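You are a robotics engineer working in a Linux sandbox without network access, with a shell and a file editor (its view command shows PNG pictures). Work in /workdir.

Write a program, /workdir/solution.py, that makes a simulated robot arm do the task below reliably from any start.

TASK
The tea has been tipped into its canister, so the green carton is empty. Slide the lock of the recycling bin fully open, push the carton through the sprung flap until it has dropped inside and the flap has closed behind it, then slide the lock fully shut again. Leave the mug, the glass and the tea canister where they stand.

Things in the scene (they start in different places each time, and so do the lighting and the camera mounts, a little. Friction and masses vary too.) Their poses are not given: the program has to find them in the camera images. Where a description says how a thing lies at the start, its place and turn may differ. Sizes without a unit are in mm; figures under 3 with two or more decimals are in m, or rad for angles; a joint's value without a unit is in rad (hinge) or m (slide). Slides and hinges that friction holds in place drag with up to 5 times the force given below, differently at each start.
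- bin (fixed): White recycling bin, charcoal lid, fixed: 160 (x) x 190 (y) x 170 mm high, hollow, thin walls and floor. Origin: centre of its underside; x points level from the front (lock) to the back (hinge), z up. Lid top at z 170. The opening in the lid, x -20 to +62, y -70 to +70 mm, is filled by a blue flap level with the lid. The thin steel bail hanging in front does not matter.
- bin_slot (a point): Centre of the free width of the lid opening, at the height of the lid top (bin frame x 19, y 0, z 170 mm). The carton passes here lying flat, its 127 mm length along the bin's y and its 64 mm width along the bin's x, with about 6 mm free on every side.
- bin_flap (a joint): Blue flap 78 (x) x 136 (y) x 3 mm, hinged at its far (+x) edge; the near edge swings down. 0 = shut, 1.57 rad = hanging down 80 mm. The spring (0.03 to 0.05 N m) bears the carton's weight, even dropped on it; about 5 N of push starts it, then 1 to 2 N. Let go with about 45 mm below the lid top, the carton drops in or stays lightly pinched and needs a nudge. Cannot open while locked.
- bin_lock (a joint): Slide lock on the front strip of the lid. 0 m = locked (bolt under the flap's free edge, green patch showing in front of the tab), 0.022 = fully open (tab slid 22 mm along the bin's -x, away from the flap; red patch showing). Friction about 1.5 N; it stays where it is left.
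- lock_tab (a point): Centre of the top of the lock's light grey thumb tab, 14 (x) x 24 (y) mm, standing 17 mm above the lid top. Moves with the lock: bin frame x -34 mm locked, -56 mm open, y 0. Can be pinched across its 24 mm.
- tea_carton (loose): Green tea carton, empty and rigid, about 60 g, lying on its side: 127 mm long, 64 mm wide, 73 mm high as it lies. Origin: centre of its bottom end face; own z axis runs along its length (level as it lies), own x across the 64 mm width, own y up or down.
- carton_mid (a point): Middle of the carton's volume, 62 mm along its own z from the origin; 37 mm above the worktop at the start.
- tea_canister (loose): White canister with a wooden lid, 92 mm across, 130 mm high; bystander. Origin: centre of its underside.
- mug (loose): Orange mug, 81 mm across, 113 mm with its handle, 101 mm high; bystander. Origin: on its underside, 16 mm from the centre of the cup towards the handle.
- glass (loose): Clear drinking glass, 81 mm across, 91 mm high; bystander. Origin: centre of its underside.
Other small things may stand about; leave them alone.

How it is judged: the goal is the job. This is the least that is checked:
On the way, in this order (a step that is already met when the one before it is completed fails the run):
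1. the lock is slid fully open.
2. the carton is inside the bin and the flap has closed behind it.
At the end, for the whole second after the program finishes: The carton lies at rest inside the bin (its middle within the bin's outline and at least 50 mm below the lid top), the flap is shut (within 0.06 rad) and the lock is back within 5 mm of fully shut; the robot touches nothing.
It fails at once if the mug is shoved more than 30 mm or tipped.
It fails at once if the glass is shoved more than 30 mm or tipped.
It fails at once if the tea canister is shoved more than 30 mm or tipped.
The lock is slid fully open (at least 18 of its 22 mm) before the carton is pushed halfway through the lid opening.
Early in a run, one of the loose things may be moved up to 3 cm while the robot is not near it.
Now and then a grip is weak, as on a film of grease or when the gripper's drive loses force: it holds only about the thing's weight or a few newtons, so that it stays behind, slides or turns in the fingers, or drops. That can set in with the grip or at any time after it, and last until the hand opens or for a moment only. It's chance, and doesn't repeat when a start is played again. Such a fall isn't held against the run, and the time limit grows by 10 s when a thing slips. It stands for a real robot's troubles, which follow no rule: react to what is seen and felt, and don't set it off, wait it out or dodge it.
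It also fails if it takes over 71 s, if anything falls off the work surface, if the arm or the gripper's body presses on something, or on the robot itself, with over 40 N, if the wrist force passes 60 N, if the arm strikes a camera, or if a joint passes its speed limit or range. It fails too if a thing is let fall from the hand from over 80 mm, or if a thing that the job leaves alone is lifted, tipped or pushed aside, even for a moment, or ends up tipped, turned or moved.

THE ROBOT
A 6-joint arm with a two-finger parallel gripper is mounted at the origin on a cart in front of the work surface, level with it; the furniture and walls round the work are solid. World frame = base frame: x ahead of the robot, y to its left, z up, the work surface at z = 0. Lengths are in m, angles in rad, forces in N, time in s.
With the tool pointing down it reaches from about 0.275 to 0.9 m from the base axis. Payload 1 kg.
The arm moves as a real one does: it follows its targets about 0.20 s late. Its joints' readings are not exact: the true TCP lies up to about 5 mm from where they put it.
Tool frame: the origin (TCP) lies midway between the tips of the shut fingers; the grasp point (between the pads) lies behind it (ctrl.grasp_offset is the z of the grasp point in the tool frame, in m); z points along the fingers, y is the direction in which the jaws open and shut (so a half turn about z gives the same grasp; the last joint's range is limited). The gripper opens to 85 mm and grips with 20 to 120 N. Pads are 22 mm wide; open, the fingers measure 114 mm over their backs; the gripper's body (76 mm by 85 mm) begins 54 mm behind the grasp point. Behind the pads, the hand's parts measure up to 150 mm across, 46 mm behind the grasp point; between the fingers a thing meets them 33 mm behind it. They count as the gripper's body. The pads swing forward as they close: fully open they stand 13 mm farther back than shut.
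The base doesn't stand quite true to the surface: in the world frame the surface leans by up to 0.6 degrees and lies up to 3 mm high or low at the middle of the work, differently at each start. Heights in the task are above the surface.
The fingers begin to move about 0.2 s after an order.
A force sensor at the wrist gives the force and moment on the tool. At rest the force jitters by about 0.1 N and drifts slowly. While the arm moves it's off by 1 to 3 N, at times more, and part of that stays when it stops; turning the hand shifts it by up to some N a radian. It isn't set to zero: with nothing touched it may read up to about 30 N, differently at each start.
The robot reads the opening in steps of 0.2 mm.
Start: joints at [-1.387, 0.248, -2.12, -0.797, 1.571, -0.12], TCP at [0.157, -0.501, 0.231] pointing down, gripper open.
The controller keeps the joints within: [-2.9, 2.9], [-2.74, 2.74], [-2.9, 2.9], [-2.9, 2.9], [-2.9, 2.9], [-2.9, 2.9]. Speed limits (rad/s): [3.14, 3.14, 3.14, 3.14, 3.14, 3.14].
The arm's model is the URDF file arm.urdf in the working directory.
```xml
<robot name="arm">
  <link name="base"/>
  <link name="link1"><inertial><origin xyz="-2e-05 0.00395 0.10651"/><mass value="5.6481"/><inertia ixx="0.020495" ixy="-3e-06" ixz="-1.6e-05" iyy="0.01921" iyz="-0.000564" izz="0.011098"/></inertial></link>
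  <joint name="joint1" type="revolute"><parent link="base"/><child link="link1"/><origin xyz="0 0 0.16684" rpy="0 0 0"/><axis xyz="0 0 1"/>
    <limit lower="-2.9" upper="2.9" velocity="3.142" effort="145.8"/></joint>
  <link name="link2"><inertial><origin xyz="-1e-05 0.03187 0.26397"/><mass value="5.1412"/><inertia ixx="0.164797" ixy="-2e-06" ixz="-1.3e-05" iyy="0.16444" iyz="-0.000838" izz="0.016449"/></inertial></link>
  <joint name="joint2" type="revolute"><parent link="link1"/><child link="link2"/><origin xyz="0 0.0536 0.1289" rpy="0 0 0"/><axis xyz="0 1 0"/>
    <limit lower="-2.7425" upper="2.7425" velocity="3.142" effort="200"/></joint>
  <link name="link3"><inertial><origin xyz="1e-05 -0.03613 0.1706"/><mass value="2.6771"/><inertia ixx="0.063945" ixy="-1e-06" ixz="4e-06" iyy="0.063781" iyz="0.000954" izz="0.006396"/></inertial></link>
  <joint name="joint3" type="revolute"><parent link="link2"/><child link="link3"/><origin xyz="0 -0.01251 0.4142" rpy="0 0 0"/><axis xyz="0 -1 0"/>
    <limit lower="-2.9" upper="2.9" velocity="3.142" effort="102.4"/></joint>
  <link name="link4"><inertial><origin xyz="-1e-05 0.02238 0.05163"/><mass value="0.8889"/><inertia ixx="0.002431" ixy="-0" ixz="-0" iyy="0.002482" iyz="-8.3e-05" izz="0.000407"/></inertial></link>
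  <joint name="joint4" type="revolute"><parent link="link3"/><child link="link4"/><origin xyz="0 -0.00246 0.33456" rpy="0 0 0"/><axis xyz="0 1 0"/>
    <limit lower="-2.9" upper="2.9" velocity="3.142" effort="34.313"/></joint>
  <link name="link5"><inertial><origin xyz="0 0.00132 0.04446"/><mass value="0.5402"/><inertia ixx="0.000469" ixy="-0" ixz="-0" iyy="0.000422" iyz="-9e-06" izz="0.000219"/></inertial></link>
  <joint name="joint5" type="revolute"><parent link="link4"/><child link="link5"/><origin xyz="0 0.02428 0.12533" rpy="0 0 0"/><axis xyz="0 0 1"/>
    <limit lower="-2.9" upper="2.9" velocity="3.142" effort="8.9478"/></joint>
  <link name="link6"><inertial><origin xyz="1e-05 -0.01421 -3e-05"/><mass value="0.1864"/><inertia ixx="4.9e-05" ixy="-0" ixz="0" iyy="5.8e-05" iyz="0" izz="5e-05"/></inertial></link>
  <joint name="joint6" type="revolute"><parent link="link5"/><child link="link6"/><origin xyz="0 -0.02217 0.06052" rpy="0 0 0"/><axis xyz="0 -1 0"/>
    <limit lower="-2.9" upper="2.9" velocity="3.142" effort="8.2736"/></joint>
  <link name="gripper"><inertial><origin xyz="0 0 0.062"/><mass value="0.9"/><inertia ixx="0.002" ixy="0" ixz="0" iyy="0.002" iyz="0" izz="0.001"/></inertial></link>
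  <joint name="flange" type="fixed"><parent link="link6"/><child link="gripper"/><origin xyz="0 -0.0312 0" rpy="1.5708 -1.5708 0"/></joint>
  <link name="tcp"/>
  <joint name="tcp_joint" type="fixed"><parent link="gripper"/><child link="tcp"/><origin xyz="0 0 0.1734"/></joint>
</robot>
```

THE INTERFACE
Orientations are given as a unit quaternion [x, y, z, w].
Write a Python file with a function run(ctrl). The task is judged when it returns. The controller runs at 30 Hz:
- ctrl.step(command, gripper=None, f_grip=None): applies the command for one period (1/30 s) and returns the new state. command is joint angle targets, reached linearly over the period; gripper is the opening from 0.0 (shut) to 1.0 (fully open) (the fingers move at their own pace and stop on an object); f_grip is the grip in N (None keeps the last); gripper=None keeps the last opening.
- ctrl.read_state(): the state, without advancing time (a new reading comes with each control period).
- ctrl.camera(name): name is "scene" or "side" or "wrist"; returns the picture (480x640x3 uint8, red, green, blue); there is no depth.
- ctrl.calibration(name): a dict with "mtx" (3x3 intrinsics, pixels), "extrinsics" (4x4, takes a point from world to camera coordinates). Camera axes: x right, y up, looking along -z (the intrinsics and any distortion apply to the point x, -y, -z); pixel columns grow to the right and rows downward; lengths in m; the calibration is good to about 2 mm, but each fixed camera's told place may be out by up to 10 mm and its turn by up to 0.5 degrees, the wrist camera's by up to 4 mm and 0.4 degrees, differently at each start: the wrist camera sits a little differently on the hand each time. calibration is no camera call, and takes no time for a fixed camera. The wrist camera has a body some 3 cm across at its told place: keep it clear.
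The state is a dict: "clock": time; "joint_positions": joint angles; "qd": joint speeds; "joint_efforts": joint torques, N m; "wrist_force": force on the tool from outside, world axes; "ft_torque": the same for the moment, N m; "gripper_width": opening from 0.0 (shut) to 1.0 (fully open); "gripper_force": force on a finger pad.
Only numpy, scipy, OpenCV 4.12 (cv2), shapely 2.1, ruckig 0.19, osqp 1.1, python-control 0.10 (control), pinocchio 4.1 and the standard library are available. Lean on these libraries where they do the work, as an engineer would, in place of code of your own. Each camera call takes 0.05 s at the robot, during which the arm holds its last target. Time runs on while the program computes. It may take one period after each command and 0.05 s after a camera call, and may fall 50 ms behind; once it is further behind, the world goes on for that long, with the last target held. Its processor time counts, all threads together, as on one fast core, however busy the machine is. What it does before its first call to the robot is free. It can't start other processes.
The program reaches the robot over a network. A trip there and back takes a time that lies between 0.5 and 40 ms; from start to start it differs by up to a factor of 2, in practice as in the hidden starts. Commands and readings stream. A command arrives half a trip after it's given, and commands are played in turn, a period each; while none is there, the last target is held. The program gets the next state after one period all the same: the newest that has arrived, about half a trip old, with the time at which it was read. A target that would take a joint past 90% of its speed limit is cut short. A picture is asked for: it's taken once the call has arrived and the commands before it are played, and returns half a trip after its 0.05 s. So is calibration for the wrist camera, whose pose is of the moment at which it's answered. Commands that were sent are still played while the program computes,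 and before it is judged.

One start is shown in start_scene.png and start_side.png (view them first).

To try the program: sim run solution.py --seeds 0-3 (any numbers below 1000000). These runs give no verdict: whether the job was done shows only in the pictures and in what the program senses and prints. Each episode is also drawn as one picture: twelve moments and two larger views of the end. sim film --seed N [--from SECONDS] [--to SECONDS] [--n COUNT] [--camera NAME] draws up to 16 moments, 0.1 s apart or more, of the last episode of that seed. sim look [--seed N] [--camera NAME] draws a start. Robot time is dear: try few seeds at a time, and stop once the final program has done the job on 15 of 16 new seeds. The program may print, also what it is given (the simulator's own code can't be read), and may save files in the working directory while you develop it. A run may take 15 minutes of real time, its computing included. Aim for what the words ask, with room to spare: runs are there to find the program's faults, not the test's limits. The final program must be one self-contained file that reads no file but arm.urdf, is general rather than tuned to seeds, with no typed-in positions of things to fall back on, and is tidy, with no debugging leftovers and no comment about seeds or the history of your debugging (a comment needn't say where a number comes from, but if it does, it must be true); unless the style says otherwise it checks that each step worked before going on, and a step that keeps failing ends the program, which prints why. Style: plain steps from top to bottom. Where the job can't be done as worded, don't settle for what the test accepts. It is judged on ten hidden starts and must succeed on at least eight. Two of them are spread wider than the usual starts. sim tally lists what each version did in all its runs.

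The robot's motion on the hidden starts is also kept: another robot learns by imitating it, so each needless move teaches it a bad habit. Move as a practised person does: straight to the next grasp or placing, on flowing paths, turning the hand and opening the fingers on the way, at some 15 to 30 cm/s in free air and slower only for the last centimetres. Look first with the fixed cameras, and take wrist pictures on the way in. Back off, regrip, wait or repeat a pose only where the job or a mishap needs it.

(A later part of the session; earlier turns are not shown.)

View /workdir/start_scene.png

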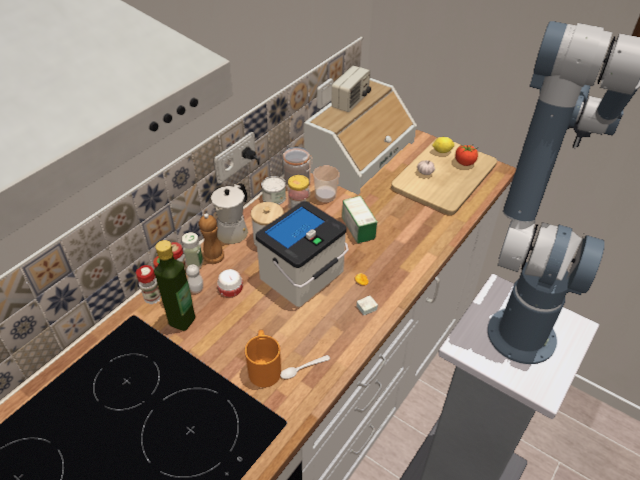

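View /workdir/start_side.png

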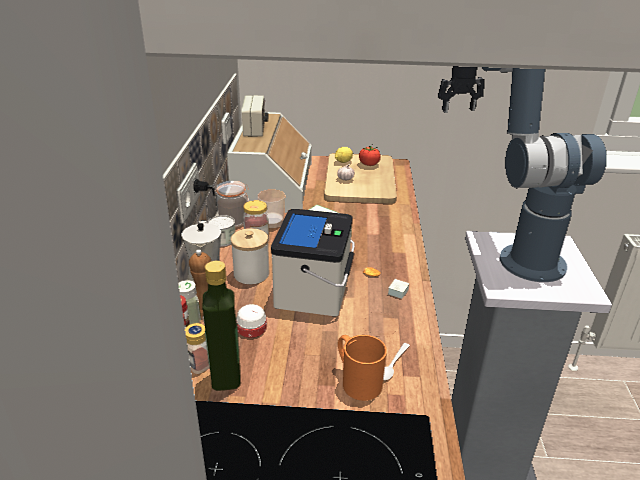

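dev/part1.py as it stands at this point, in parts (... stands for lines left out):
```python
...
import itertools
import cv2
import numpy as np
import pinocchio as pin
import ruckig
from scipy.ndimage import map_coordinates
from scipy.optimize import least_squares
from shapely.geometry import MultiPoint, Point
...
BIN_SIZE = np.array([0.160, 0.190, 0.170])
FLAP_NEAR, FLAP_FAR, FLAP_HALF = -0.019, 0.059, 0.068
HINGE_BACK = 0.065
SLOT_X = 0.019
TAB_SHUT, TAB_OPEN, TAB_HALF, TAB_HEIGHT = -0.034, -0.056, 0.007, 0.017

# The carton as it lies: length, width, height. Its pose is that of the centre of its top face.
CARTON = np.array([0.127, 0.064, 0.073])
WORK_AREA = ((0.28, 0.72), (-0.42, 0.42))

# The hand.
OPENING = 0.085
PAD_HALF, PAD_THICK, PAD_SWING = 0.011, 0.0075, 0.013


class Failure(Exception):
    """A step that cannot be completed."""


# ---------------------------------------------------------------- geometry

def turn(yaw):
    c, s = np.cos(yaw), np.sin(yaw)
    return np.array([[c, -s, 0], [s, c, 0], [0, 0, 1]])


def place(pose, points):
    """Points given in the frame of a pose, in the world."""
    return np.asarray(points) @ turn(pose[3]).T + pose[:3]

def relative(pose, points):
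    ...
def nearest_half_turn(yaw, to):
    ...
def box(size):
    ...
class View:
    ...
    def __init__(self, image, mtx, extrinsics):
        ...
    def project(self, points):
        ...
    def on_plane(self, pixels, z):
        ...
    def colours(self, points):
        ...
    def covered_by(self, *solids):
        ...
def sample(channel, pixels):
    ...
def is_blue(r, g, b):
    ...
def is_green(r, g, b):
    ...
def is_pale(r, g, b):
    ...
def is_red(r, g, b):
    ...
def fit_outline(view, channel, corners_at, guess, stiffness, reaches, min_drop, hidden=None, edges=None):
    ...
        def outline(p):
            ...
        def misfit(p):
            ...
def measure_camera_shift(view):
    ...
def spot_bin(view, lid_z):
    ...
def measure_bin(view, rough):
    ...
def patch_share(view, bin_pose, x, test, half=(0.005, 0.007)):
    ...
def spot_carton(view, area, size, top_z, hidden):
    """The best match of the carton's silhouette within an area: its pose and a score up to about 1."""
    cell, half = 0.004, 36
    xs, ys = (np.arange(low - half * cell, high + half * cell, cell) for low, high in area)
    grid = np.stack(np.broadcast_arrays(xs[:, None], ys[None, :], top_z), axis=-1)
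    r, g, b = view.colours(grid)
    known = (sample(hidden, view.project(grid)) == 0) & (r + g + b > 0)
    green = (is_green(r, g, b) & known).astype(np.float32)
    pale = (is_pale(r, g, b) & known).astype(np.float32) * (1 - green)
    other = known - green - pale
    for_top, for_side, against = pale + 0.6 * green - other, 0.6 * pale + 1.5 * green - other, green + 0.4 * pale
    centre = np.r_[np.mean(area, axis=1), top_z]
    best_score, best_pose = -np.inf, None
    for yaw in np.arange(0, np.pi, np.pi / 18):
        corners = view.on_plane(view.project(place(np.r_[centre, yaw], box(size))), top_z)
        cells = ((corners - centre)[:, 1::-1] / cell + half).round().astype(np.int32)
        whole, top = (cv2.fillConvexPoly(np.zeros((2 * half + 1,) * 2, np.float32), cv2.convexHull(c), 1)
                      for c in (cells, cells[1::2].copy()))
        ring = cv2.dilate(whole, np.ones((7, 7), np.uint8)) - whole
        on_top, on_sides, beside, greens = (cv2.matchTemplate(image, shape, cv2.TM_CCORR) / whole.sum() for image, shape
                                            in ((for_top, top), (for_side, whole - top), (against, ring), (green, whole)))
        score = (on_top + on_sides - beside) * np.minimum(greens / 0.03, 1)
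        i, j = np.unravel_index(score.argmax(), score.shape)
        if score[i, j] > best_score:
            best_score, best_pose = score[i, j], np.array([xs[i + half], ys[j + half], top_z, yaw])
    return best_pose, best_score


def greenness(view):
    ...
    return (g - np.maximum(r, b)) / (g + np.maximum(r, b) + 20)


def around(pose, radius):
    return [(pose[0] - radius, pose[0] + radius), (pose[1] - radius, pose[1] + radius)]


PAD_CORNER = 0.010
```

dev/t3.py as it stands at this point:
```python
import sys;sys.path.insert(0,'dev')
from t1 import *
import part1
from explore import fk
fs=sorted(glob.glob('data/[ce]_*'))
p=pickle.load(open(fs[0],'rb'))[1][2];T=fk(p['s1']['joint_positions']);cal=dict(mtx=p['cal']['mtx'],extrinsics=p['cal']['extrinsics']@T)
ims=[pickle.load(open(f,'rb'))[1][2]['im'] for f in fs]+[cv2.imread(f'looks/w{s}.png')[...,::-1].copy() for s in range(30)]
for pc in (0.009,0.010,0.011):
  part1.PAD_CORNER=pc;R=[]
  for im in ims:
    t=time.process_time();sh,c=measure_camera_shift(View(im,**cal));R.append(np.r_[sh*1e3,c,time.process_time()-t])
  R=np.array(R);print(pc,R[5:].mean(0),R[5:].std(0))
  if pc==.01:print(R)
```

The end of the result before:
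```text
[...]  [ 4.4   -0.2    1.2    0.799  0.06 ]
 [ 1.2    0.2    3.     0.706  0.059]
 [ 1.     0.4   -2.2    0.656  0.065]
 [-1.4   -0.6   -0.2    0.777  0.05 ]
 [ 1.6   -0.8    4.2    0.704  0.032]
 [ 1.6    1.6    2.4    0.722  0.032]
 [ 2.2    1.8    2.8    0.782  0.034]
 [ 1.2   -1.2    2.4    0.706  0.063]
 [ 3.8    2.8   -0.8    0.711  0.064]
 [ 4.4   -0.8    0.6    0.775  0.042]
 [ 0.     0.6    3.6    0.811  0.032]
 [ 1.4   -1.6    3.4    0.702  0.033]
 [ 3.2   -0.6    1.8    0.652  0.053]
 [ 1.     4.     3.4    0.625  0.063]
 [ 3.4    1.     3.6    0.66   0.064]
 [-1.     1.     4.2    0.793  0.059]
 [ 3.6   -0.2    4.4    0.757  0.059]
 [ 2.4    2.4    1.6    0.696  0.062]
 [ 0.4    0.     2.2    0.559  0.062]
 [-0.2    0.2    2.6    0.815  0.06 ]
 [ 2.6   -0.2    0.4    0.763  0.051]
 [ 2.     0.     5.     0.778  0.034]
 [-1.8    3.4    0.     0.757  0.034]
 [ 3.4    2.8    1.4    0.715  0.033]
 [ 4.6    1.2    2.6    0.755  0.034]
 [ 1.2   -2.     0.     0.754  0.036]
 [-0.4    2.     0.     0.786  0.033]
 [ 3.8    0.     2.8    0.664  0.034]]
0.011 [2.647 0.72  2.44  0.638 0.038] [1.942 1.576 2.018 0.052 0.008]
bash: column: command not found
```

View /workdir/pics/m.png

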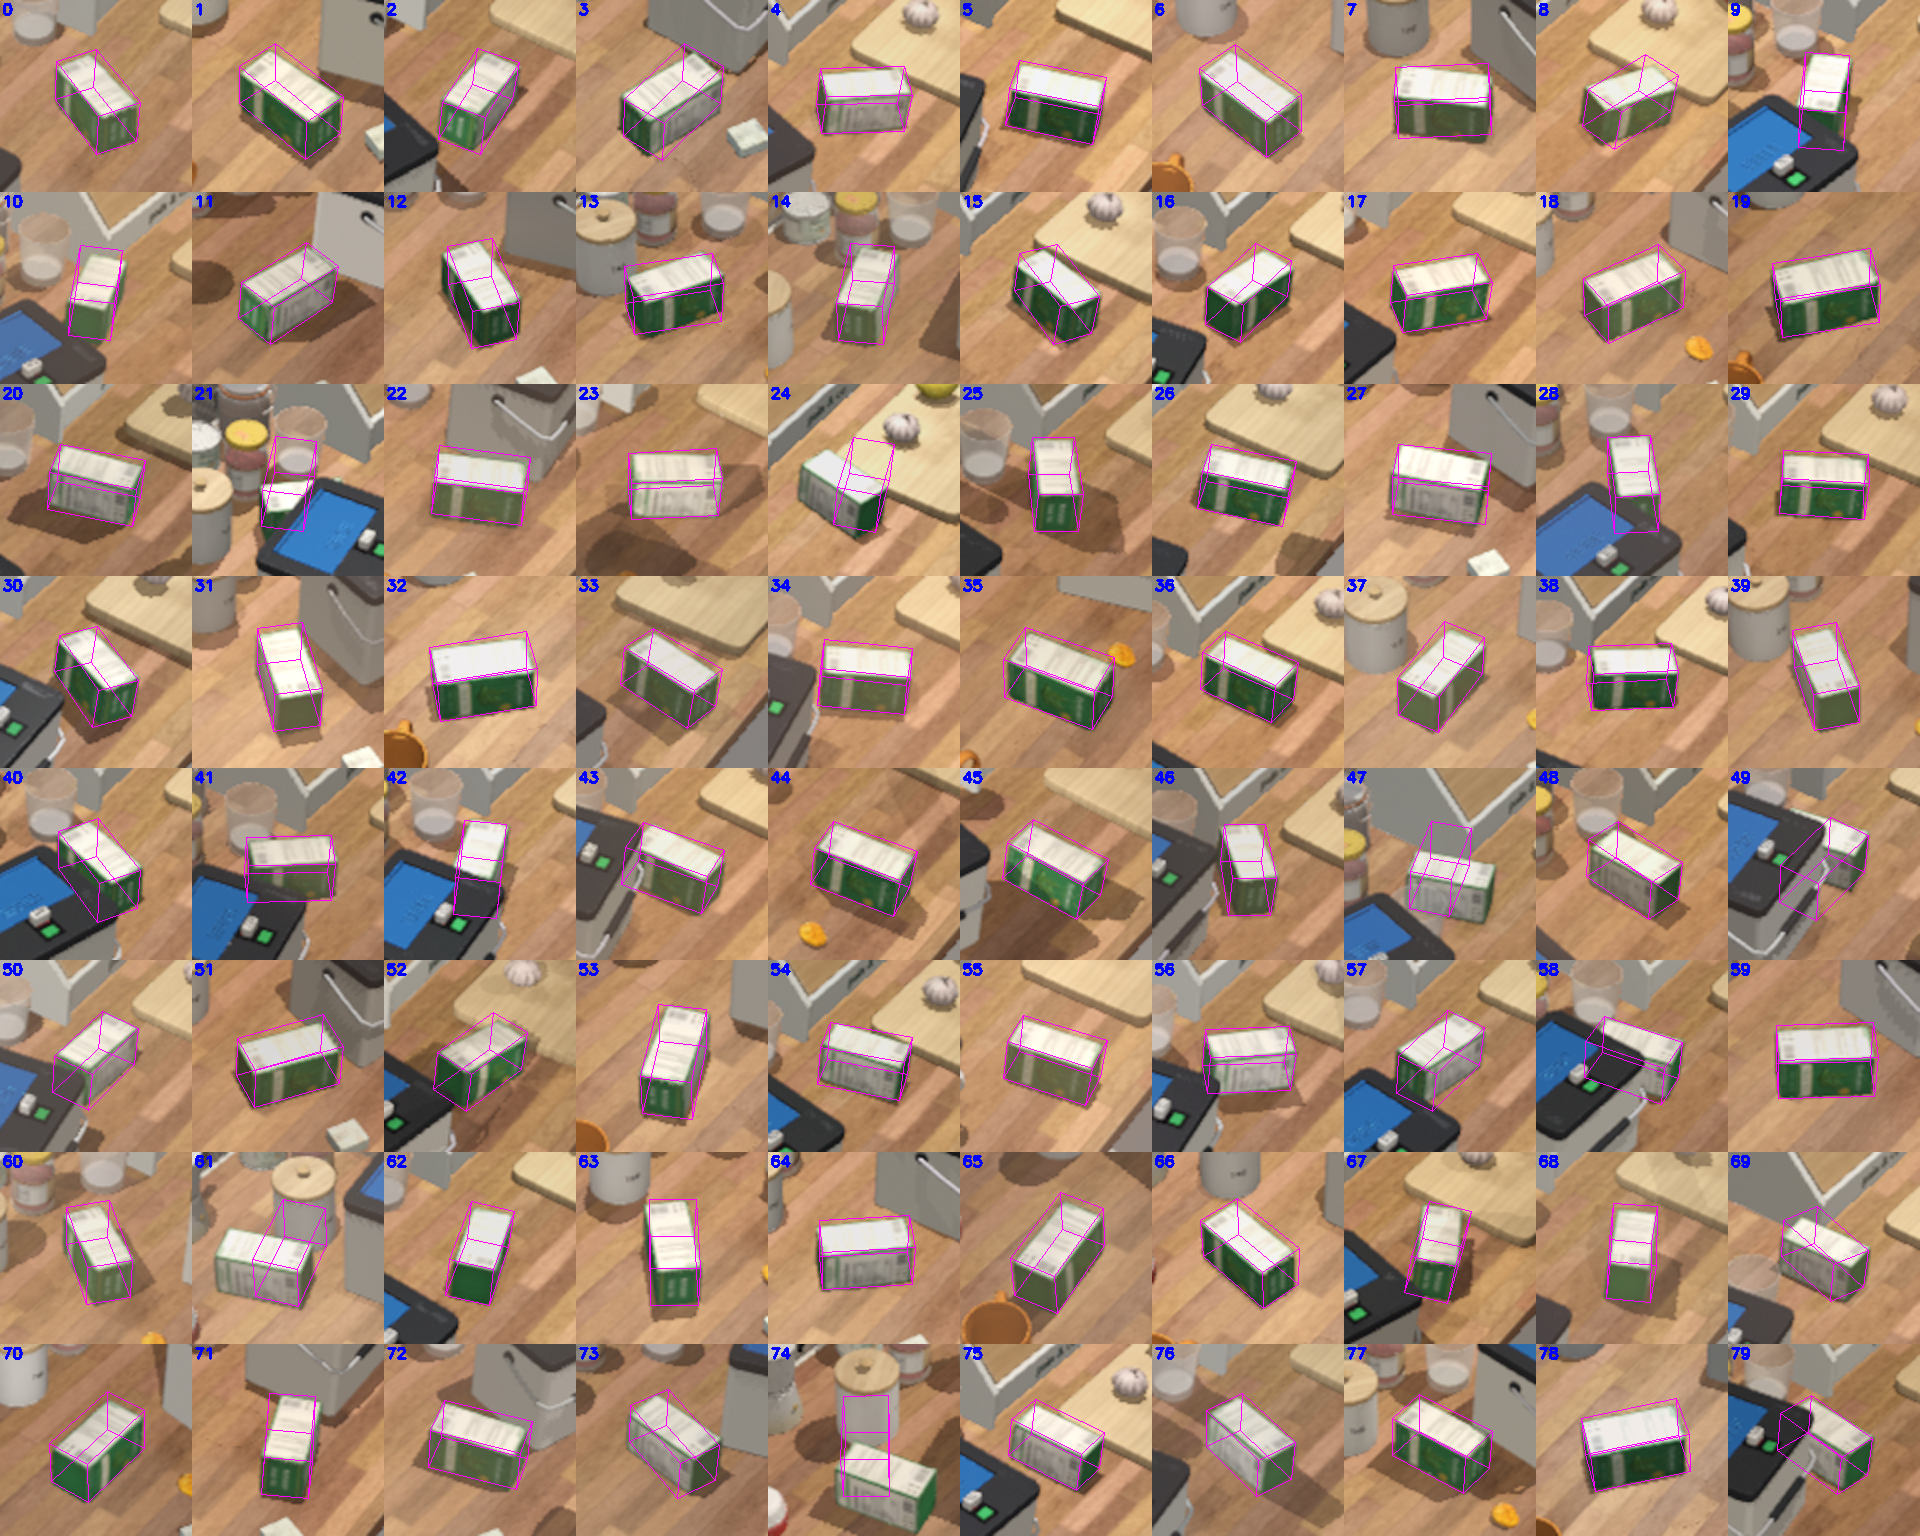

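```bash
cd /workdir; python3 - <<'E'
s=open('dev/part1.py').read()
a=s.index("    for_top, for_side");b=s.index("        i, j = np.unravel")
s=s[:a]+'''    inside, outside = 0.6 * pale + 1.2 * green - other, green + 0.3 * pale
    contrast = cv2.morphologyEx(np.log(r + 30), cv2.MORPH_GRADIENT, np.ones((3, 3), np.uint8))
    edge = np.minimum(contrast / 0.4, 1) * known
    centre = np.r_[np.mean(area, axis=1), top_z]
    best_score, best_pose = -np.inf, None
    for yaw in np.arange(0, np.pi, np.pi / 18):
        corners = view.on_plane(view.project(place(np.r_[centre, yaw], box(size))), top_z)
        cells = ((corners - centre)[:, 1::-1] / cell + half).round().astype(np.int32)
        blank = np.zeros((2 * half + 1,) * 2, np.float32)
        whole = cv2.fillConvexPoly(blank.copy(), cv2.convexHull(cells), 1)
        rim = cv2.polylines(blank, [cv2.convexHull(cells[1::2].copy())], True, 1)
        ring = cv2.dilate(whole, np.ones((7, 7), np.uint8)) - whole
        within, beside, greens, outlined = (cv2.matchTemplate(image, shape / count.sum(), cv2.TM_CCORR)
                                            for image, shape, count in ((inside, whole, whole), (outside, ring, whole),
                                                                        (green, whole, whole), (edge, rim, rim)))
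        score = (within - beside + 0.6 * outlined) * np.minimum(greens / 0.03, 1)
'''+s[b:]
open('dev/part1.py','w').write(s)
s=open('dev/t3.py').read()
s=s.replace("(0.009,0.010,0.011)","(0.007,0.0075,0.008,0.0085,0.009)").replace("if pc==.01:print(R)","if pc==.0085:print(R[:5],R[5:].min(0),R[5:].max(0))")
open('dev/t3.py','w').write(s)
E
OMP_NUM_THREADS=1 python3 dev/t1.py | awk '{printf "%s:%s/%s/%s  ", $1,$(NF-7),$(NF-3),$NF}'; python3 dev/t3.py
```

View /workdir/pics/m.png

```text
0:0.96/0.182/0.05  1:1.09/0.025/0.053  2:0.88/0.132/0.049  3:0.86/0.089/0.055  4:0.91/0.164/0.054  5:1.04/0.076/0.054  6:0.97/0.089/0.053  7:1.05/0.059/0.055  8:1.01/0.291/0.054  9:0.84/0.115/0.049  10:0.92/0.150/0.049  11:0.85/0.074/0.053  12:1.13/0.057/0.053  13:1.11/0.127/0.05  14:0.95/0.067/0.054  15:1.12/0.213/0.051  16:1.09/0.186/0.048  17:1.16/0.149/0.048  18:0.98/0.105/0.041  19:1.17/0.208/0.042  20:0.89/0.213/0.04  21:0.58/0.009/0.041  22:0.84/0.002/0.042  23:0.98/0.203/0.039  24:0.88/0.240/0.041  25:1.07/0.188/0.04  26:1.13/0.206/0.04  27:0.85/0.035/0.038  28:0.89/0.107/0.041  29:1.1/0.177/0.042  30:1.15/0.111/0.04  31:0.84/0.020/0.04  32:1.1/0.259/0.052  33:1.03/0.144/0.05  34:0.94/0.069/0.049  35:1.04/0.115/0.055  36:1.14/0.230/0.052  37:0.87/0.133/0.041  38:1.15/0.251/0.037  39:0.9/0.045/0.038  40:0.95/0.043/0.039  41:1.0/0.099/0.041  42:0.63/0.106/0.039  43:0.83/0.002/0.044  44:1.07/0.122/0.041  45:1.04/0.069/0.054  46:1.05/0.056/0.047  47:0.93/0.112/0.039  48:0.84/0.200/0.039  49:0.4/0.006/0.041  50:0.69/0.142/0.038  51:0.88/0.047/0.04  52:1.05/0.161/0.04  53:0.95/0.091/0.039  54:0.94/0.161/0.041  55:0.79/0.104/0.041  56:0.99/0.121/0.041  57:0.94/0.164/0.04  58:0.52/0.027/0.041  59:1.07/0.057/0.042  60:1.02/0.045/0.043  61:0.85/0.078/0.041  62:0.96/0.173/0.043  63:1.05/0.178/0.04  64:0.9/0.056/0.041  65:0.94/0.252/0.061  66:1.04/0.071/0.061  67:0.99/0.109/0.056  68:0.82/0.209/0.062  69:0.89/0.184/0.058  70:1.08/0.116/0.046  71:0.89/0.078/0.043  72:0.97/0.006/0.044  73:0.82/0.005/0.061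  74:1.02/0.050/0.061  75:0.93/0.119/0.058  76:0.94/0.112/0.057  77:1.06/0.009/0.044  78:1.08/0.120/0.039  79:0.63/0.009/0.04  0.007 [-0.113  0.507  0.92   0.683  0.032] [1.826 1.558 1.726 0.047 0.001]
0.0075 [0.367 0.6   0.807 0.749 0.032] [1.723 1.532 1.686 0.057 0.001]
0.008 [0.647 0.613 1.027 0.813 0.046] [1.735 1.525 1.679 0.053 0.008]
0.0085 [0.933 0.607 1.313 0.839 0.042] [1.72  1.528 1.625 0.051 0.01 ]
[[ 0.2    0.2    2.2    0.862  0.051]
 [-0.4    0.2   -2.4    0.813  0.052]
 [ 2.6   -1.     1.8    0.776  0.052]
 [ 2.     3.     1.2    0.784  0.052]
 [ 3.4   -0.2    0.4    0.887  0.051]] [-2.8   -2.    -2.4    0.704  0.033] [3.6   3.8   4.    0.894 0.065]
0.009 [1.193 0.607 1.633 0.834 0.034] [1.696 1.528 1.641 0.054 0.002]
```

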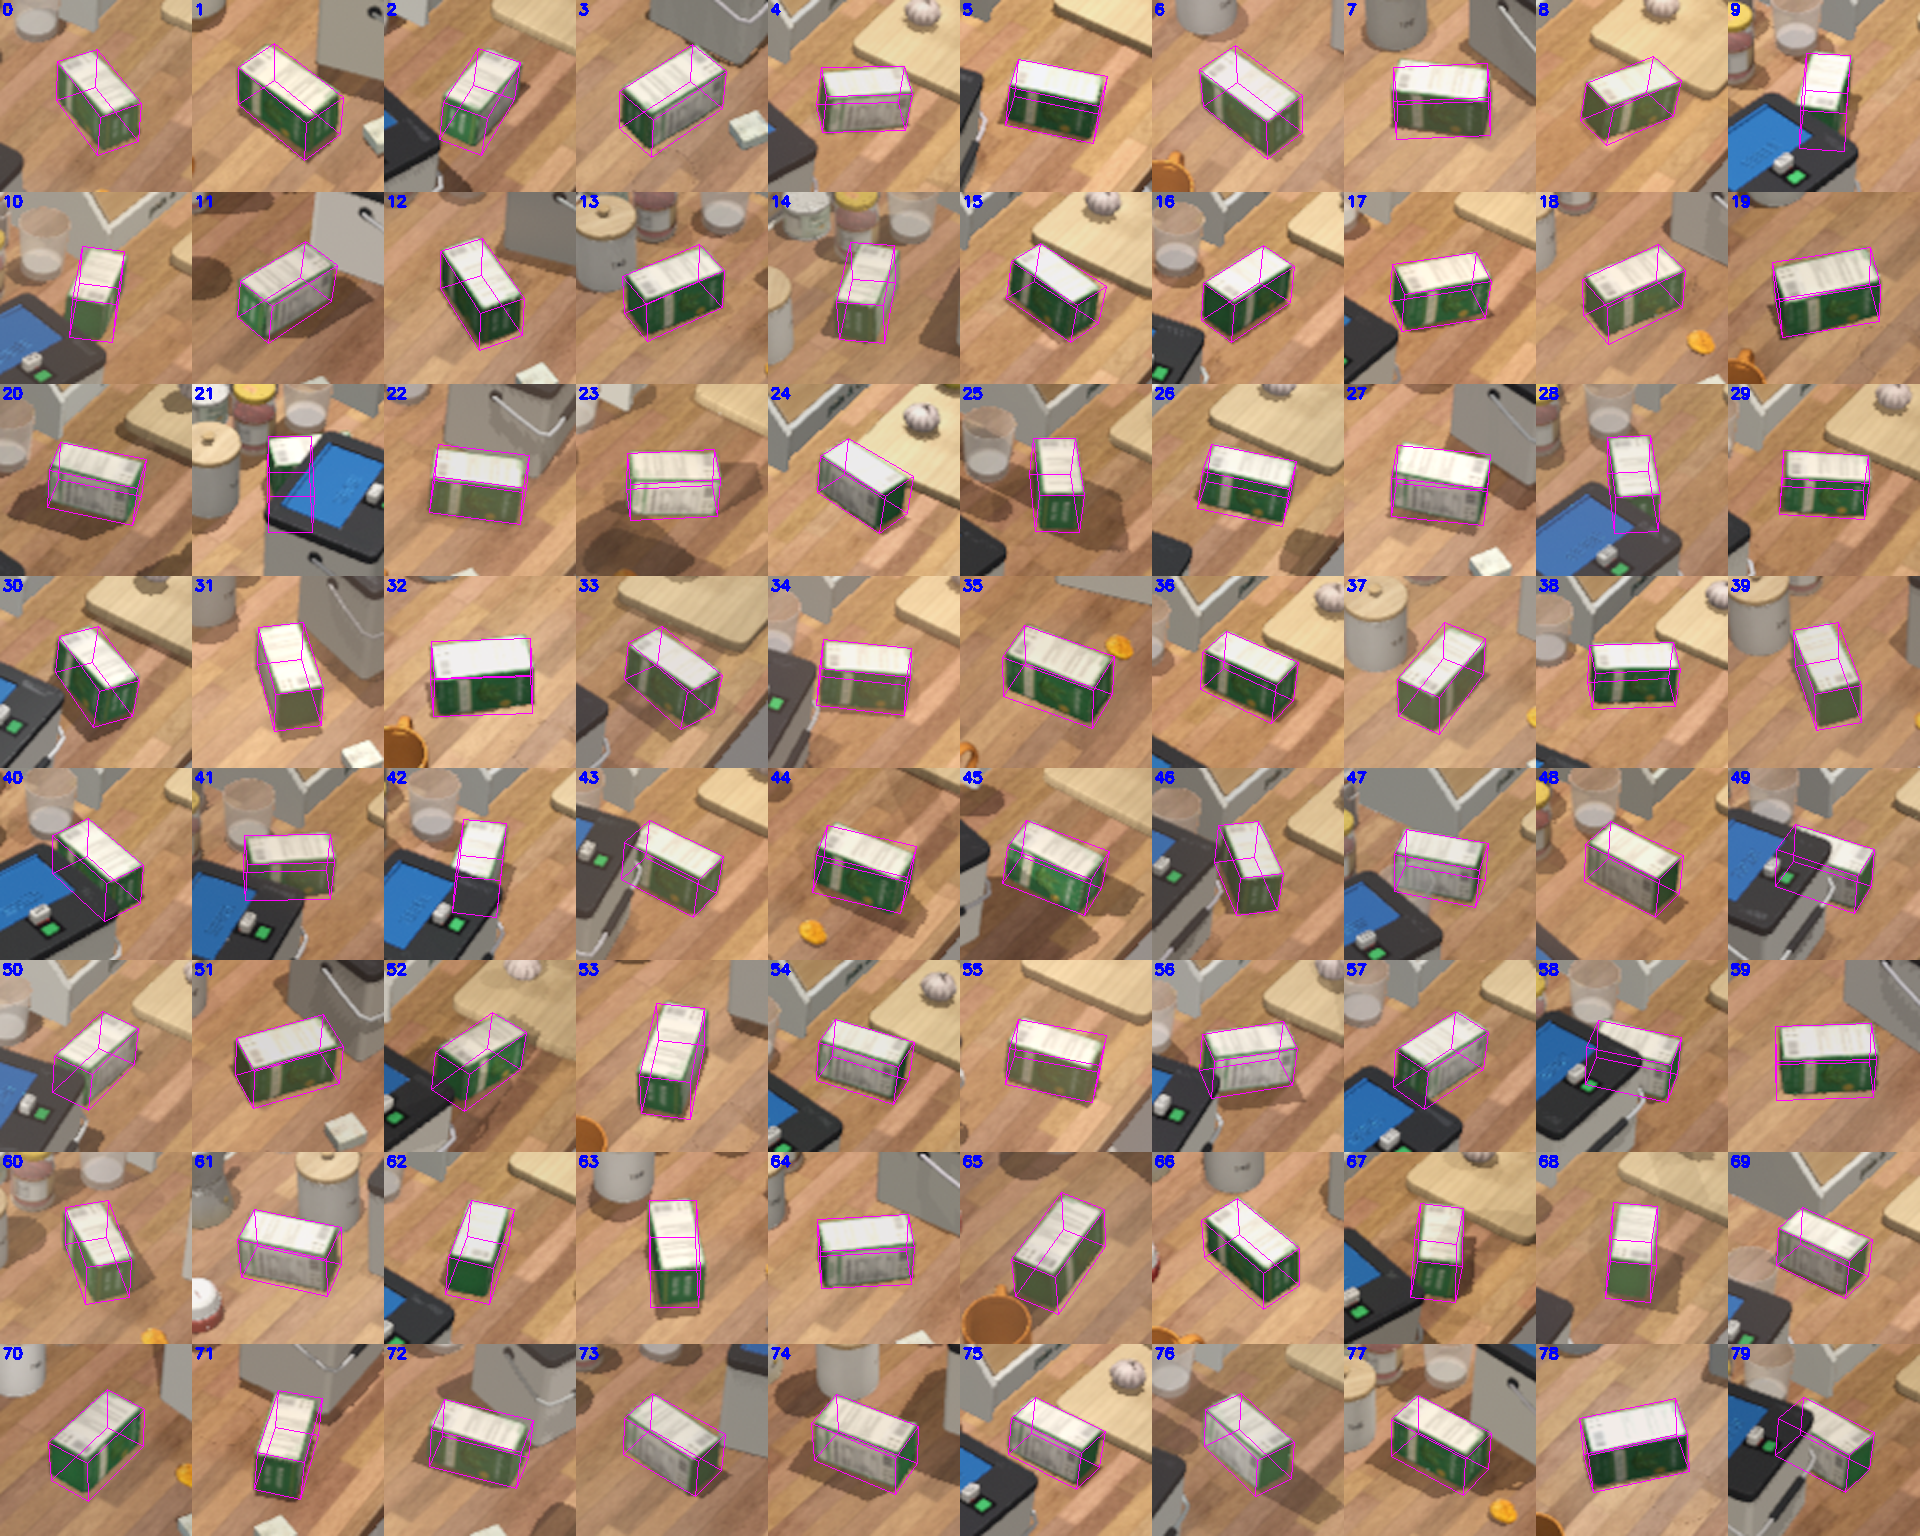

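```bash
cd /workdir; python3 - <<'E'
s=open('dev/part1.py').read()
s=s.replace("\n\nPAD_CORNER = 0.010\n","").replace("cell, half = 0.004, 36","cell, half = 0.005, 27")
s=s.replace("PAD_HALF, PAD_THICK, PAD_SWING = 0.011, 0.0075, 0.013\n","""PAD_HALF, PAD_THICK, PAD_SWING = 0.011, 0.0075, 0.013
PAD_CORNER = 0.0085                # where the rounded corner of a pad's tip shows in outline
CAMERA_RADIUS = 0.02

# Motion.
PERIOD, PICTURE_TIME = 1 / 30, 0.05
FAST, NEAR, GENTLE = 0.28, 0.14, 0.06
GRIP_DEPTH = 0.019                 # how far the pads reach down the carton's sides
PUSH_HEIGHT = 0.007                # of the fingertips above the lid while they push the tab
LOOK_HEIGHT = 0.10                 # of the fingertips above the lid while the hand travels and looks
TRIES = 4
""")
open('dev/part1.py','w').write(s)
E
cat > dev/part2.py <<'E'


def measure_carton(view, rough, size, hidden):
    """Pose of the carton from its outline in a close view, or None."""
    guess, score = spot_carton(view, around(rough, 0.08), size, rough[2], hidden)
    if score < 0.4:
        return None
    pose, share = fit_outline(view, greenness(view), lambda p: place(p, box(size)), guess,
                              np.array([0, 0, 300, 0]), (16, 6, 3), 0.06, hidden)
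    return pose if share > 0.6 else None


def measure_hold(view, hand, size, expected):
    """How the carton sits in the fingers: its top's centre along tool x, above the TCP, and its pitch."""
    def corners_at(p):
        return place(hand, box(size) @ pin.rpy.rpyToMatrix(0, p[2], 0).T + [p[0], 0, p[1]])

    return fit_outline(view, greenness(view), corners_at, expected, np.array([20, 20, 2]), (24, 8, 3), 0.06,
                       view.covered_by(*finger_solids(hand, size[1])))


def measure_tab(view, bin_pose):
    """The tab's x in the bin's frame: where a block of its size covers the lightest pixels."""
    block = np.array(list(itertools.product(np.linspace(-TAB_HALF, TAB_HALF, 15), (-0.008, -0.003, 0.002),
                                            (0.002, TAB_HEIGHT))))
    xs = np.arange(TAB_OPEN - 0.004, TAB_SHUT + 0.004, 0.0005)
    lightness = np.log(view.colours(place(bin_pose, block + xs[:, None, None] * [1, 0, 0])).min(0) + 10)
    return xs[lightness.mean(1).argmax()]


def flap_is_shut(view, bin_pose, hidden):
    """Whether the part of the lid's opening that is in sight is blue right up to its front edge."""
    xs, ys = np.meshgrid(np.linspace(FLAP_NEAR + 0.003, FLAP_FAR - 0.005, 24), np.linspace(-0.06, 0.06, 24))
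    points = place(bin_pose, np.stack([xs, ys, 0 * xs], axis=-1))
    in_sight = sample(hidden, view.project(points)) == 0
    return is_blue(*view.colours(points))[in_sight].mean() > 0.97


# ---------------------------------------------------------------- the robot

def tip_setback(opening):
    """How far the fingertips stand behind the TCP at an opening."""
    return PAD_SWING * (opening / OPENING) ** 2.8


def finger_solids(hand, opening):
    """Corners of boxes that enclose the pads and the links behind them, with a margin."""
    tip = tip_setback(opening)
    return [place(hand, list(itertools.product((-half, half), (side * inner, side * outer), (tip + low, tip + high))))
            for side in (-1, 1)
            for half, inner, outer, low, high in ((0.013, opening / 2 - 0.002, opening / 2 + 0.017, -0.002, 0.04),
                                                  (0.021, 0, 0.075, 0.04, 0.075))]


class Arm:
    """Moves the hand along a sum of smooth strokes, so that one stroke flows into the next."""

    def __init__(self, ctrl):
        self.ctrl = ctrl
        self.model = pin.buildModelFromUrdf("arm.urdf")
        self.data = self.model.createData()
        self.tcp = self.model.getFrameId("tcp")
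        self.state = ctrl.read_state()
        self.joints = self.state["joint_positions"].copy()
        self.pose = self.pose_at(self.joints)
        self.goal, self.target, self.strokes = self.pose.copy(), self.pose.copy(), []
        self.jaws, self.grip = OPENING, 40
        self.idle_force = self.state["wrist_force"].copy()
        told = ctrl.calibration("wrist")
        self.mtx, self.mount = told["mtx"], told["extrinsics"] @ self.tool_at(self.joints)

    def tool_at(self, joints):
        pin.framesForwardKinematics(self.model, self.data, joints)
        return self.data.oMf[self.tcp].homogeneous

    def pose_at(self, joints):
        tool = self.tool_at(joints)
        yaw, unwrapped = np.arctan2(tool[1, 0], tool[0, 0]), joints[0] - joints[5]
        return np.r_[tool[:3, 3], yaw + 2 * np.pi * round((unwrapped - yaw) / (2 * np.pi))]

    def joints_for(self, pose):
        joints, rotation = self.joints, turn(pose[3]) @ np.diag([1, -1, -1])
        for _ in range(3):
            tool = self.tool_at(joints)
            error = np.r_[pose[:3] - tool[:3, 3], pin.log3(rotation @ tool[:3, :3].T)]
            jacobian = pin.computeFrameJacobian(self.model, self.data, joints, self.tcp, pin.LOCAL_WORLD_ALIGNED)
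            joints = joints + np.linalg.solve(jacobian, error)
        return joints

    @property
    def opening(self):
        return self.state["gripper_width"] * OPENING

    @property
    def load(self):
        return np.linalg.norm(self.state["wrist_force"] - self.idle_force)

    def go(self, goal, speed=FAST):
        """Start a stroke from the last goal to a new one, on top of the strokes under way."""
        change = np.asarray(goal) - self.goal
        length = max(np.linalg.norm(change[:3]), abs(change[3]) * speed / 1.6, 1e-6)
        request, profile = ruckig.InputParameter(1), ruckig.Trajectory(1)
        request.current_position, request.target_position = [0.0], [length]
        request.max_velocity, request.max_acceleration, request.max_jerk = [speed], [0.9], [6.0]
        ruckig.Ruckig(1).calculate(request, profile)
        self.strokes.append((change, length, profile, 0.0))
        self.goal = self.goal + change

    def go_by(self, dz, speed=FAST):
        self.go(self.goal + [0, 0, dz, 0], speed)

    def go_over(self, goal, speed=FAST):
        """Like go, but leave the height to the other strokes."""
        self.go(np.r_[goal[:2], self.goal[2], goal[3]], speed)

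    def halt(self):
        self.goal, self.strokes = self.pose.copy(), []

    def step(self):
        self.strokes = [(change, length, profile, time + PERIOD) for change, length, profile, time in self.strokes
                        if time + PERIOD < profile.duration]
        self.target = self.goal - sum(change * (1 - profile.at_time(time)[0][0] / length)
                                      for change, length, profile, time in self.strokes)
        self.joints = self.joints_for(self.target)
        self.state = self.ctrl.step(self.joints, gripper=self.jaws / OPENING, f_grip=self.grip)
        self.pose = self.pose_at(self.state["joint_positions"])

    def until(self, done, limit=None, patience=0.8):
        """Move on until done() holds or the strokes have long ended. Halts, and returns False, at a load limit."""
        while not done() and patience > 0:
            self.step()
            patience -= 0 if self.strokes else PERIOD
            if limit and self.load > limit:
                self.halt()
                return False
        return True

    def left(self, pose, axes=(0, 1, 2, 3)):
        """Distance from a pose to the goal; a turn counts as the way it moves the carton's ends."""
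        return np.linalg.norm(((self.goal - pose) * [1, 1, 1, 0.07])[list(axes)])

    def flow(self, within=0.0, axes=(0, 1, 2, 3), limit=None):
        """Move on until the commanded pose, which leads the hand, is near the goal."""
        return self.until(lambda: self.left(self.target, axes) <= within, limit)

    def arrive(self, within, axes=(0, 1, 2, 3), limit=None):
        """Move on until the hand itself is near the goal."""
        return self.until(lambda: self.left(self.pose, axes) <= within, limit)

    def tare(self):
        self.idle_force = self.state["wrist_force"].copy()

    def look(self):
        """A wrist view, and the hand's pose at the moment it was taken."""
        before = self.ctrl.read_state()
        image = self.ctrl.camera("wrist")
        after = self.ctrl.read_state()
        share = 1 - PICTURE_TIME / max(after["clock"] - before["clock"], PICTURE_TIME)
        joints = before["joint_positions"] * (1 - share) + after["joint_positions"] * share
        return View(image, self.mtx, self.mount @ np.linalg.inv(self.tool_at(joints))), self.pose_at(joints)

    def scene(self):
        told = self.ctrl.calibration("scene")
        return View(self.ctrl.camera("scene"), told["mtx"], told["extrinsics"])


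LEVEL, HEIGHT = (0, 1, 3), (2,)


def hand_yaws(along, position):
    """The yaws of the hand along a line that the last joint can reach at a position."""
    bearing = np.arctan2(position[1], position[0])
    yaws = nearest_half_turn(along, bearing) + np.pi * np.array([-1, 0, 1])
    return yaws[np.abs(yaws - bearing) < 2.6]


def at_bin(arm, bin_pose, x, z):
    """A pose on the bin's centre line with the jaws along that line, turned least from the present goal."""
    yaws = hand_yaws(bin_pose[3] + np.pi / 2, bin_pose)
    return np.r_[place(bin_pose, [x, 0, z]), yaws[np.abs(yaws - arm.goal[3]).argmin()]]


def plan_grasp(arm, carton, size, bin_pose, view, hidden):
    """The grasp across the carton that best keeps the hand and its camera clear of the bin and of other things."""
    cell = 0.003
    axis = np.arange(-0.12, 0.1201, cell)
    floor = place(carton, np.stack(np.broadcast_arrays(axis[:, None], axis[None, :], -size[2]), axis=-1))
    r, g, b = view.colours(floor)
    known = sample(hidden | view.covered_by(place(carton, box(size + 0.012) + [0, 0, 0.006])), view.project(floor)) == 0
    taken = ((is_pale(r, g, b) | (r > 3 * b + 20)) & known).astype(np.uint8)
    room = cell * cv2.distanceTransform(1 - cv2.morphologyEx(taken, cv2.MORPH_OPEN, np.ones((3, 3))), cv2.DIST_L2, 5)
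    bin_outline = MultiPoint(place(bin_pose, box(BIN_SIZE))[:, :2]).convex_hull
    on_lid = carton[2] > bin_pose[2]
    opening = min(size[1] + 0.013, OPENING)
    reach = 0.075 - (OPENING - opening) / 2
    camera = np.linalg.inv(arm.mount)[:3, 3] * [1, -1, -1]
    best_cost, best = np.inf, None
    for along, across in itertools.product(np.linspace(-0.024, 0.024, 7), (-0.003, 0, 0.003)):
        knuckles = np.array(list(itertools.product((-0.015, 0.015), (-reach, reach), [0]))) + [along, across, 0]
        to_things = sample(room, (knuckles[:, 1::-1] - axis[0]) / cell).min()
        to_bin = bin_outline.distance(MultiPoint(place(carton, knuckles)[:, :2]).convex_hull)
        position = place(carton, [along, across, -GRIP_DEPTH - tip_setback(size[1])])
        for yaw in hand_yaws(carton[3], position):
            grasp = np.r_[position, yaw]
            camera_room = bin_outline.distance(Point(place(grasp, camera)[:2])) - CAMERA_RADIUS
            lack = 2 * max(0.012 - to_bin, 0) + 5 * max(0.005 - camera_room, 0) + max(0.012 - to_things, 0)
            cost = (0 if on_lid else lack) + 0.1 * abs(along) + 0.4 * abs(across) + 0.01 * abs(yaw - arm.goal[3])
            if cost < best_cost:
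                best_cost, best = cost, grasp
    return best, opening


# ---------------------------------------------------------------- the steps

def calibrate_wrist_camera(arm):
    shift, contrast = measure_camera_shift(View(arm.ctrl.camera("wrist"), arm.mtx, arm.mount))
    if contrast < 0.4:
        raise Failure("the wrist camera does not show the fingertips")
    arm.mount[:3, 3] -= arm.mount[:3, :3] @ shift


def find_carton(view, bin_pose, size=CARTON):
    """Rough pose of the carton on the worktop in the scene view, and the score of the match."""
    hidden = view.covered_by(place(bin_pose, box(BIN_SIZE + [0.006, 0.006, 0])))
    top_z = bin_pose[2] - BIN_SIZE[2] + size[2]
    pose, _ = spot_carton(view, WORK_AREA, size, top_z, hidden)
    return spot_carton(view, around(pose, 0.04), size, top_z, hidden)


def approach_bin(arm, rough):
    """Travel to the lock, shutting the fingers, and measure the bin on the way down."""
    arm.jaws = 0
    arm.go(at_bin(arm, rough, TAB_SHUT + 0.02, LOOK_HEIGHT))
    arm.flow(0.03)
    arm.go_by(0.045 - LOOK_HEIGHT, NEAR)
    for within in (0.03, 0.01, 0.002):
        arm.arrive(within, LEVEL)
        bin_pose = measure_bin(arm.look()[0], rough)
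        if bin_pose is not None:
            return bin_pose
    raise Failure("the wrist camera does not show the bin's flap")


def slide_lock(arm, bin_pose, tab, end):
    """Push the tab from where it is to an end of its travel with the shut fingertips, and check it by eye."""
    side = np.sign(tab - end)
    contact = side * (TAB_HALF + PAD_THICK)
    arm.jaws = 0
    for attempt in range(TRIES):
        start = at_bin(arm, bin_pose, tab + contact + side * 0.007, PUSH_HEIGHT)
        arm.go_over(start)
        arm.flow(0.008, LEVEL)
        arm.until(lambda: arm.opening < 0.01)
        arm.tare()
        arm.go(start, NEAR)
        if arm.flow(0.003, limit=15):
            arm.go(at_bin(arm, bin_pose, end + contact - side * (0.002 + 0.001 * attempt), PUSH_HEIGHT), GENTLE)
            arm.arrive(0.001, limit=14 + 3 * attempt)
        arm.go(at_bin(arm, bin_pose, end + contact + side * 0.003, PUSH_HEIGHT), NEAR)
        arm.flow(0.002)
        arm.go_by(0.065)
        arm.arrive(0.03, HEIGHT)
        tab = measure_tab(arm.look()[0], bin_pose)
        print("tab", tab)
        if abs(tab - end) < 0.0025:
            return
    raise Failure(f"the lock stays {1000 * abs(tab - end):.0f} mm short of the end of its travel")


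def reach_carton(arm, bin_pose, rough, size):
    """Travel over the carton, measure it on the way in, and bring the open fingers down round it."""
    arm.jaws = min(size[1] + 0.013, OPENING)
    yaws = hand_yaws(rough[3], rough)
    arm.go(np.r_[rough[:2], max(bin_pose[2] + 0.06, rough[2] + 0.12), yaws[np.abs(yaws - arm.goal[3]).argmin()]])
    for attempt in range(TRIES):
        arm.arrive(0.002 if attempt else 0.035, LEVEL)
        view, hand = arm.look()
        hidden = view.covered_by(*finger_solids(hand, arm.opening))
        carton = measure_carton(view, rough, size, hidden)
        print("carton", carton)
        if carton is None:
            continue
        grasp, arm.jaws = plan_grasp(arm, carton, size, bin_pose, view, hidden)
        correction = arm.left(grasp, LEVEL)
        print("grasp", grasp, correction)
        arm.go_over(grasp)
        rough = carton
        if correction < 0.05:
            break
    else:
        return None
    arm.flow(0.012, LEVEL)
    arm.tare()
    arm.go(grasp + [0, 0, 0.015, 0], 0.22)
    arm.flow(0.015)
    arm.go(grasp, GENTLE)
    return carton if arm.flow(0.001, limit=15) else None


def grip_carton(arm, size):
    arm.jaws = 0
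    arm.until(lambda: arm.state["gripper_force"] > 15 or arm.opening < size[1] - 0.008, patience=0.9)
    print("grip", arm.opening, arm.state["gripper_force"])
    return abs(arm.opening - size[1]) < 0.005


def post_carton(arm, bin_pose, carton, size):
    """Carry the carton to the slot and push it in until the fingertips are just above the lid."""
    hold = np.r_[relative(arm.goal, carton[:3])[[0, 2]], 0]
    carry_height = TAB_HEIGHT + 0.015 + size[2] - hold[1]
    arm.go_by(bin_pose[2] + carry_height - arm.goal[2])
    arm.flow(0.05)
    slot = at_bin(arm, bin_pose, SLOT_X, carry_height)
    arm.go(np.r_[place(slot, [-hold[0], 0, 0]), slot[3]])
    arm.arrive(0.06)
    view, hand = arm.look()
    measured, share = measure_hold(view, hand, size, hold)
    print("hold", hold, measured, share, arm.opening)
    hold = measured
    arm.go(np.r_[place(slot, [-hold[0], 0, 0]), slot[3]])
    arm.flow(0.006)
    arm.tare()
    arm.go_by(0.004 - tip_setback(size[1]) - carry_height, 0.09)
    return arm.arrive(0.002, limit=22)


def run(ctrl):
    arm = Arm(ctrl)
    try:
        calibrate_wrist_camera(arm)
        view = arm.scene()
        rough_bin = spot_bin(view, BIN_SIZE[2])
        carton, score = find_carton(view, rough_bin)
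        bin_pose = approach_bin(arm, rough_bin)
        print(rough_bin, bin_pose, carton, score)
        carton[:3] += bin_pose[:3] - rough_bin[:3]
        slide_lock(arm, bin_pose, TAB_SHUT, TAB_OPEN)
        carton = reach_carton(arm, bin_pose, carton, CARTON)
        grip_carton(arm, CARTON)
        print(post_carton(arm, bin_pose, carton, CARTON))
        arm.jaws = OPENING
        arm.until(lambda: arm.opening > 0.07)
        arm.go_by(0.045)
        for _ in range(4):
            for _ in range(5): arm.step()
            view, hand = arm.look()
            print("shut", flap_is_shut(view, bin_pose, view.covered_by(*finger_solids(hand, arm.opening))))
        arm.jaws = 0
        arm.until(lambda: arm.opening < 0.01)
        arm.tare()
        arm.go(at_bin(arm, bin_pose, SLOT_X, -0.025), 0.1)
        arm.arrive(0.003, limit=15)
        arm.look()
        arm.go_by(0.065)
        arm.flow(0.015)
        arm.look()
        slide_lock(arm, bin_pose, TAB_OPEN, TAB_SHUT)
        arm.go(at_bin(arm, bin_pose, -0.05, 0.008) + np.r_[turn(bin_pose[3]) @ [0, 0.05, 0], 0]); arm.arrive(0.001); arm.tare()
        arm.go_by(-0.014, 0.006); arm.flow(0, limit=3); print("touch", arm.pose[2] - bin_pose[2])
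        arm.go_by(0.02); arm.flow()
    except Failure as reason:
        print("Stopped:", reason)
E
cat > dev/rec.py <<'E'


_run = run
def run(ctrl):
    import pickle, time, traceback
    np.set_printoptions(precision=4, suppress=True, linewidth=160)
    log, pics = [], []
    class C:
        grasp_offset = ctrl.grasp_offset
        read_state = staticmethod(ctrl.read_state); calibration = staticmethod(ctrl.calibration); camera = staticmethod(ctrl.camera)
        def step(self, q, gripper=None, f_grip=None):
            s = ctrl.step(q, gripper=gripper, f_grip=f_grip); log.append((q, gripper, s)); return s
    init = View.__init__
    def spy(self, image, mtx, extrinsics):
        init(self, image, mtx, extrinsics); pics.append((ctrl.read_state(), image, mtx, extrinsics.copy()))
    View.__init__ = spy
    try: _run(C())
    except Exception: print(traceback.format_exc())
    f = 'data/r_%d.pkl' % (time.time_ns() // 10**6 % 10**8); pickle.dump((log, pics), open(f, 'wb')); print(f)
E
cat dev/part1.py dev/part2.py dev/rec.py > dev/try.py; sim run dev/try.py --seeds 0-2
```

```text
seed 0: ran (23.41 s)
  peaks (forces smoothed over 0.04 s; joint_speed as a share of its limit): {'wrist_N': 41.42, 'joint_speed': 0.44}
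  printed:
    [0.5385 0.2971 0.17   0.0001] [ 0.5535  0.2954  0.1719 -0.0111] [ 0.51  -0.05   0.073  2.618] 1.0496662
    tab -0.057499999999999996
    carton [ 0.5297 -0.0733  0.0603  2.7159]
    grasp [ 0.5297 -0.0733  0.0354 -0.4257] 0.023108767017196333
    grip 0.0631438524590164 44.350762367248535
    hold [0.     0.0249 0.    ] [-0.      0.0315  0.0038] 0.6486486486486487 0.0631438524590164
    True
    shut False
    shut False
    shut False
    shut False
    tab -0.034999999999999976
    touch 0.0022436326182267985
    data/r_19827903.pkl
seed 1: ran (21.41 s, 0.1 s of it while the program computed)
  peaks (forces smoothed over 0.04 s; joint_speed as a share of its limit): {'wrist_N': 17.42, 'joint_speed': 0.34}
  printed:
    [0.4726 0.0037 0.17   0.3132] [ 0.4728 -0.0108  0.1684  0.3011] [0.485 0.215 0.073 0.   ] 1.1299798
    tab -0.057499999999999996
    carton [ 0.5136  0.1917  0.063  -0.0943]
    grasp [ 0.5136  0.1917  0.0381 -0.0943] 0.03042771091335255
    grip 0.0631438524590164 44.660237431526184
    hold [0.     0.0249 0.    ] [-0.0013  0.0272  0.0169] 0.6351351351351351 0.0631438524590164
    True
    shut False
    shut True
    shut True
    shut True
    tab -0.034499999999999975
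    touch 0.003233811982578355
    data/r_19824207.pkl
seed 2: ran (24.14 s, 0.05 s of it while the program computed)
  peaks (forces smoothed over 0.04 s; joint_speed as a share of its limit): {'wrist_N': 43.64, 'joint_speed': 0.33}
  printed:
    [ 0.4799  0.2094  0.17   -0.2926] [ 0.4934  0.186   0.167  -0.3045] [ 0.45   -0.065   0.073   1.5708] 0.96686196
    tab -0.057499999999999996
    carton [ 0.4762 -0.0942  0.0597  1.6211]
    grasp [ 0.4762 -0.0942  0.0348 -1.5205] 0.014410020178022365
    grip 0.0631438524590164 43.805365562438965
    hold [0.     0.0249 0.    ] [-0.0042  0.0287  0.0018] 0.3611111111111111 0.0631438524590164
    True
    shut False
    shut False
    shut True
    shut True
    tab -0.03699999999999998
    tab -0.034499999999999975
    touch 0.003311173975945325
    data/r_19834540.pkl
seed 0 drawn, picture: /workdir/pics/film_10_0.png
seed 1 drawn, picture: /workdir/pics/film_10_1.png
seed 2 drawn, picture: /workdir/pics/film_10_2.png
3 run
```

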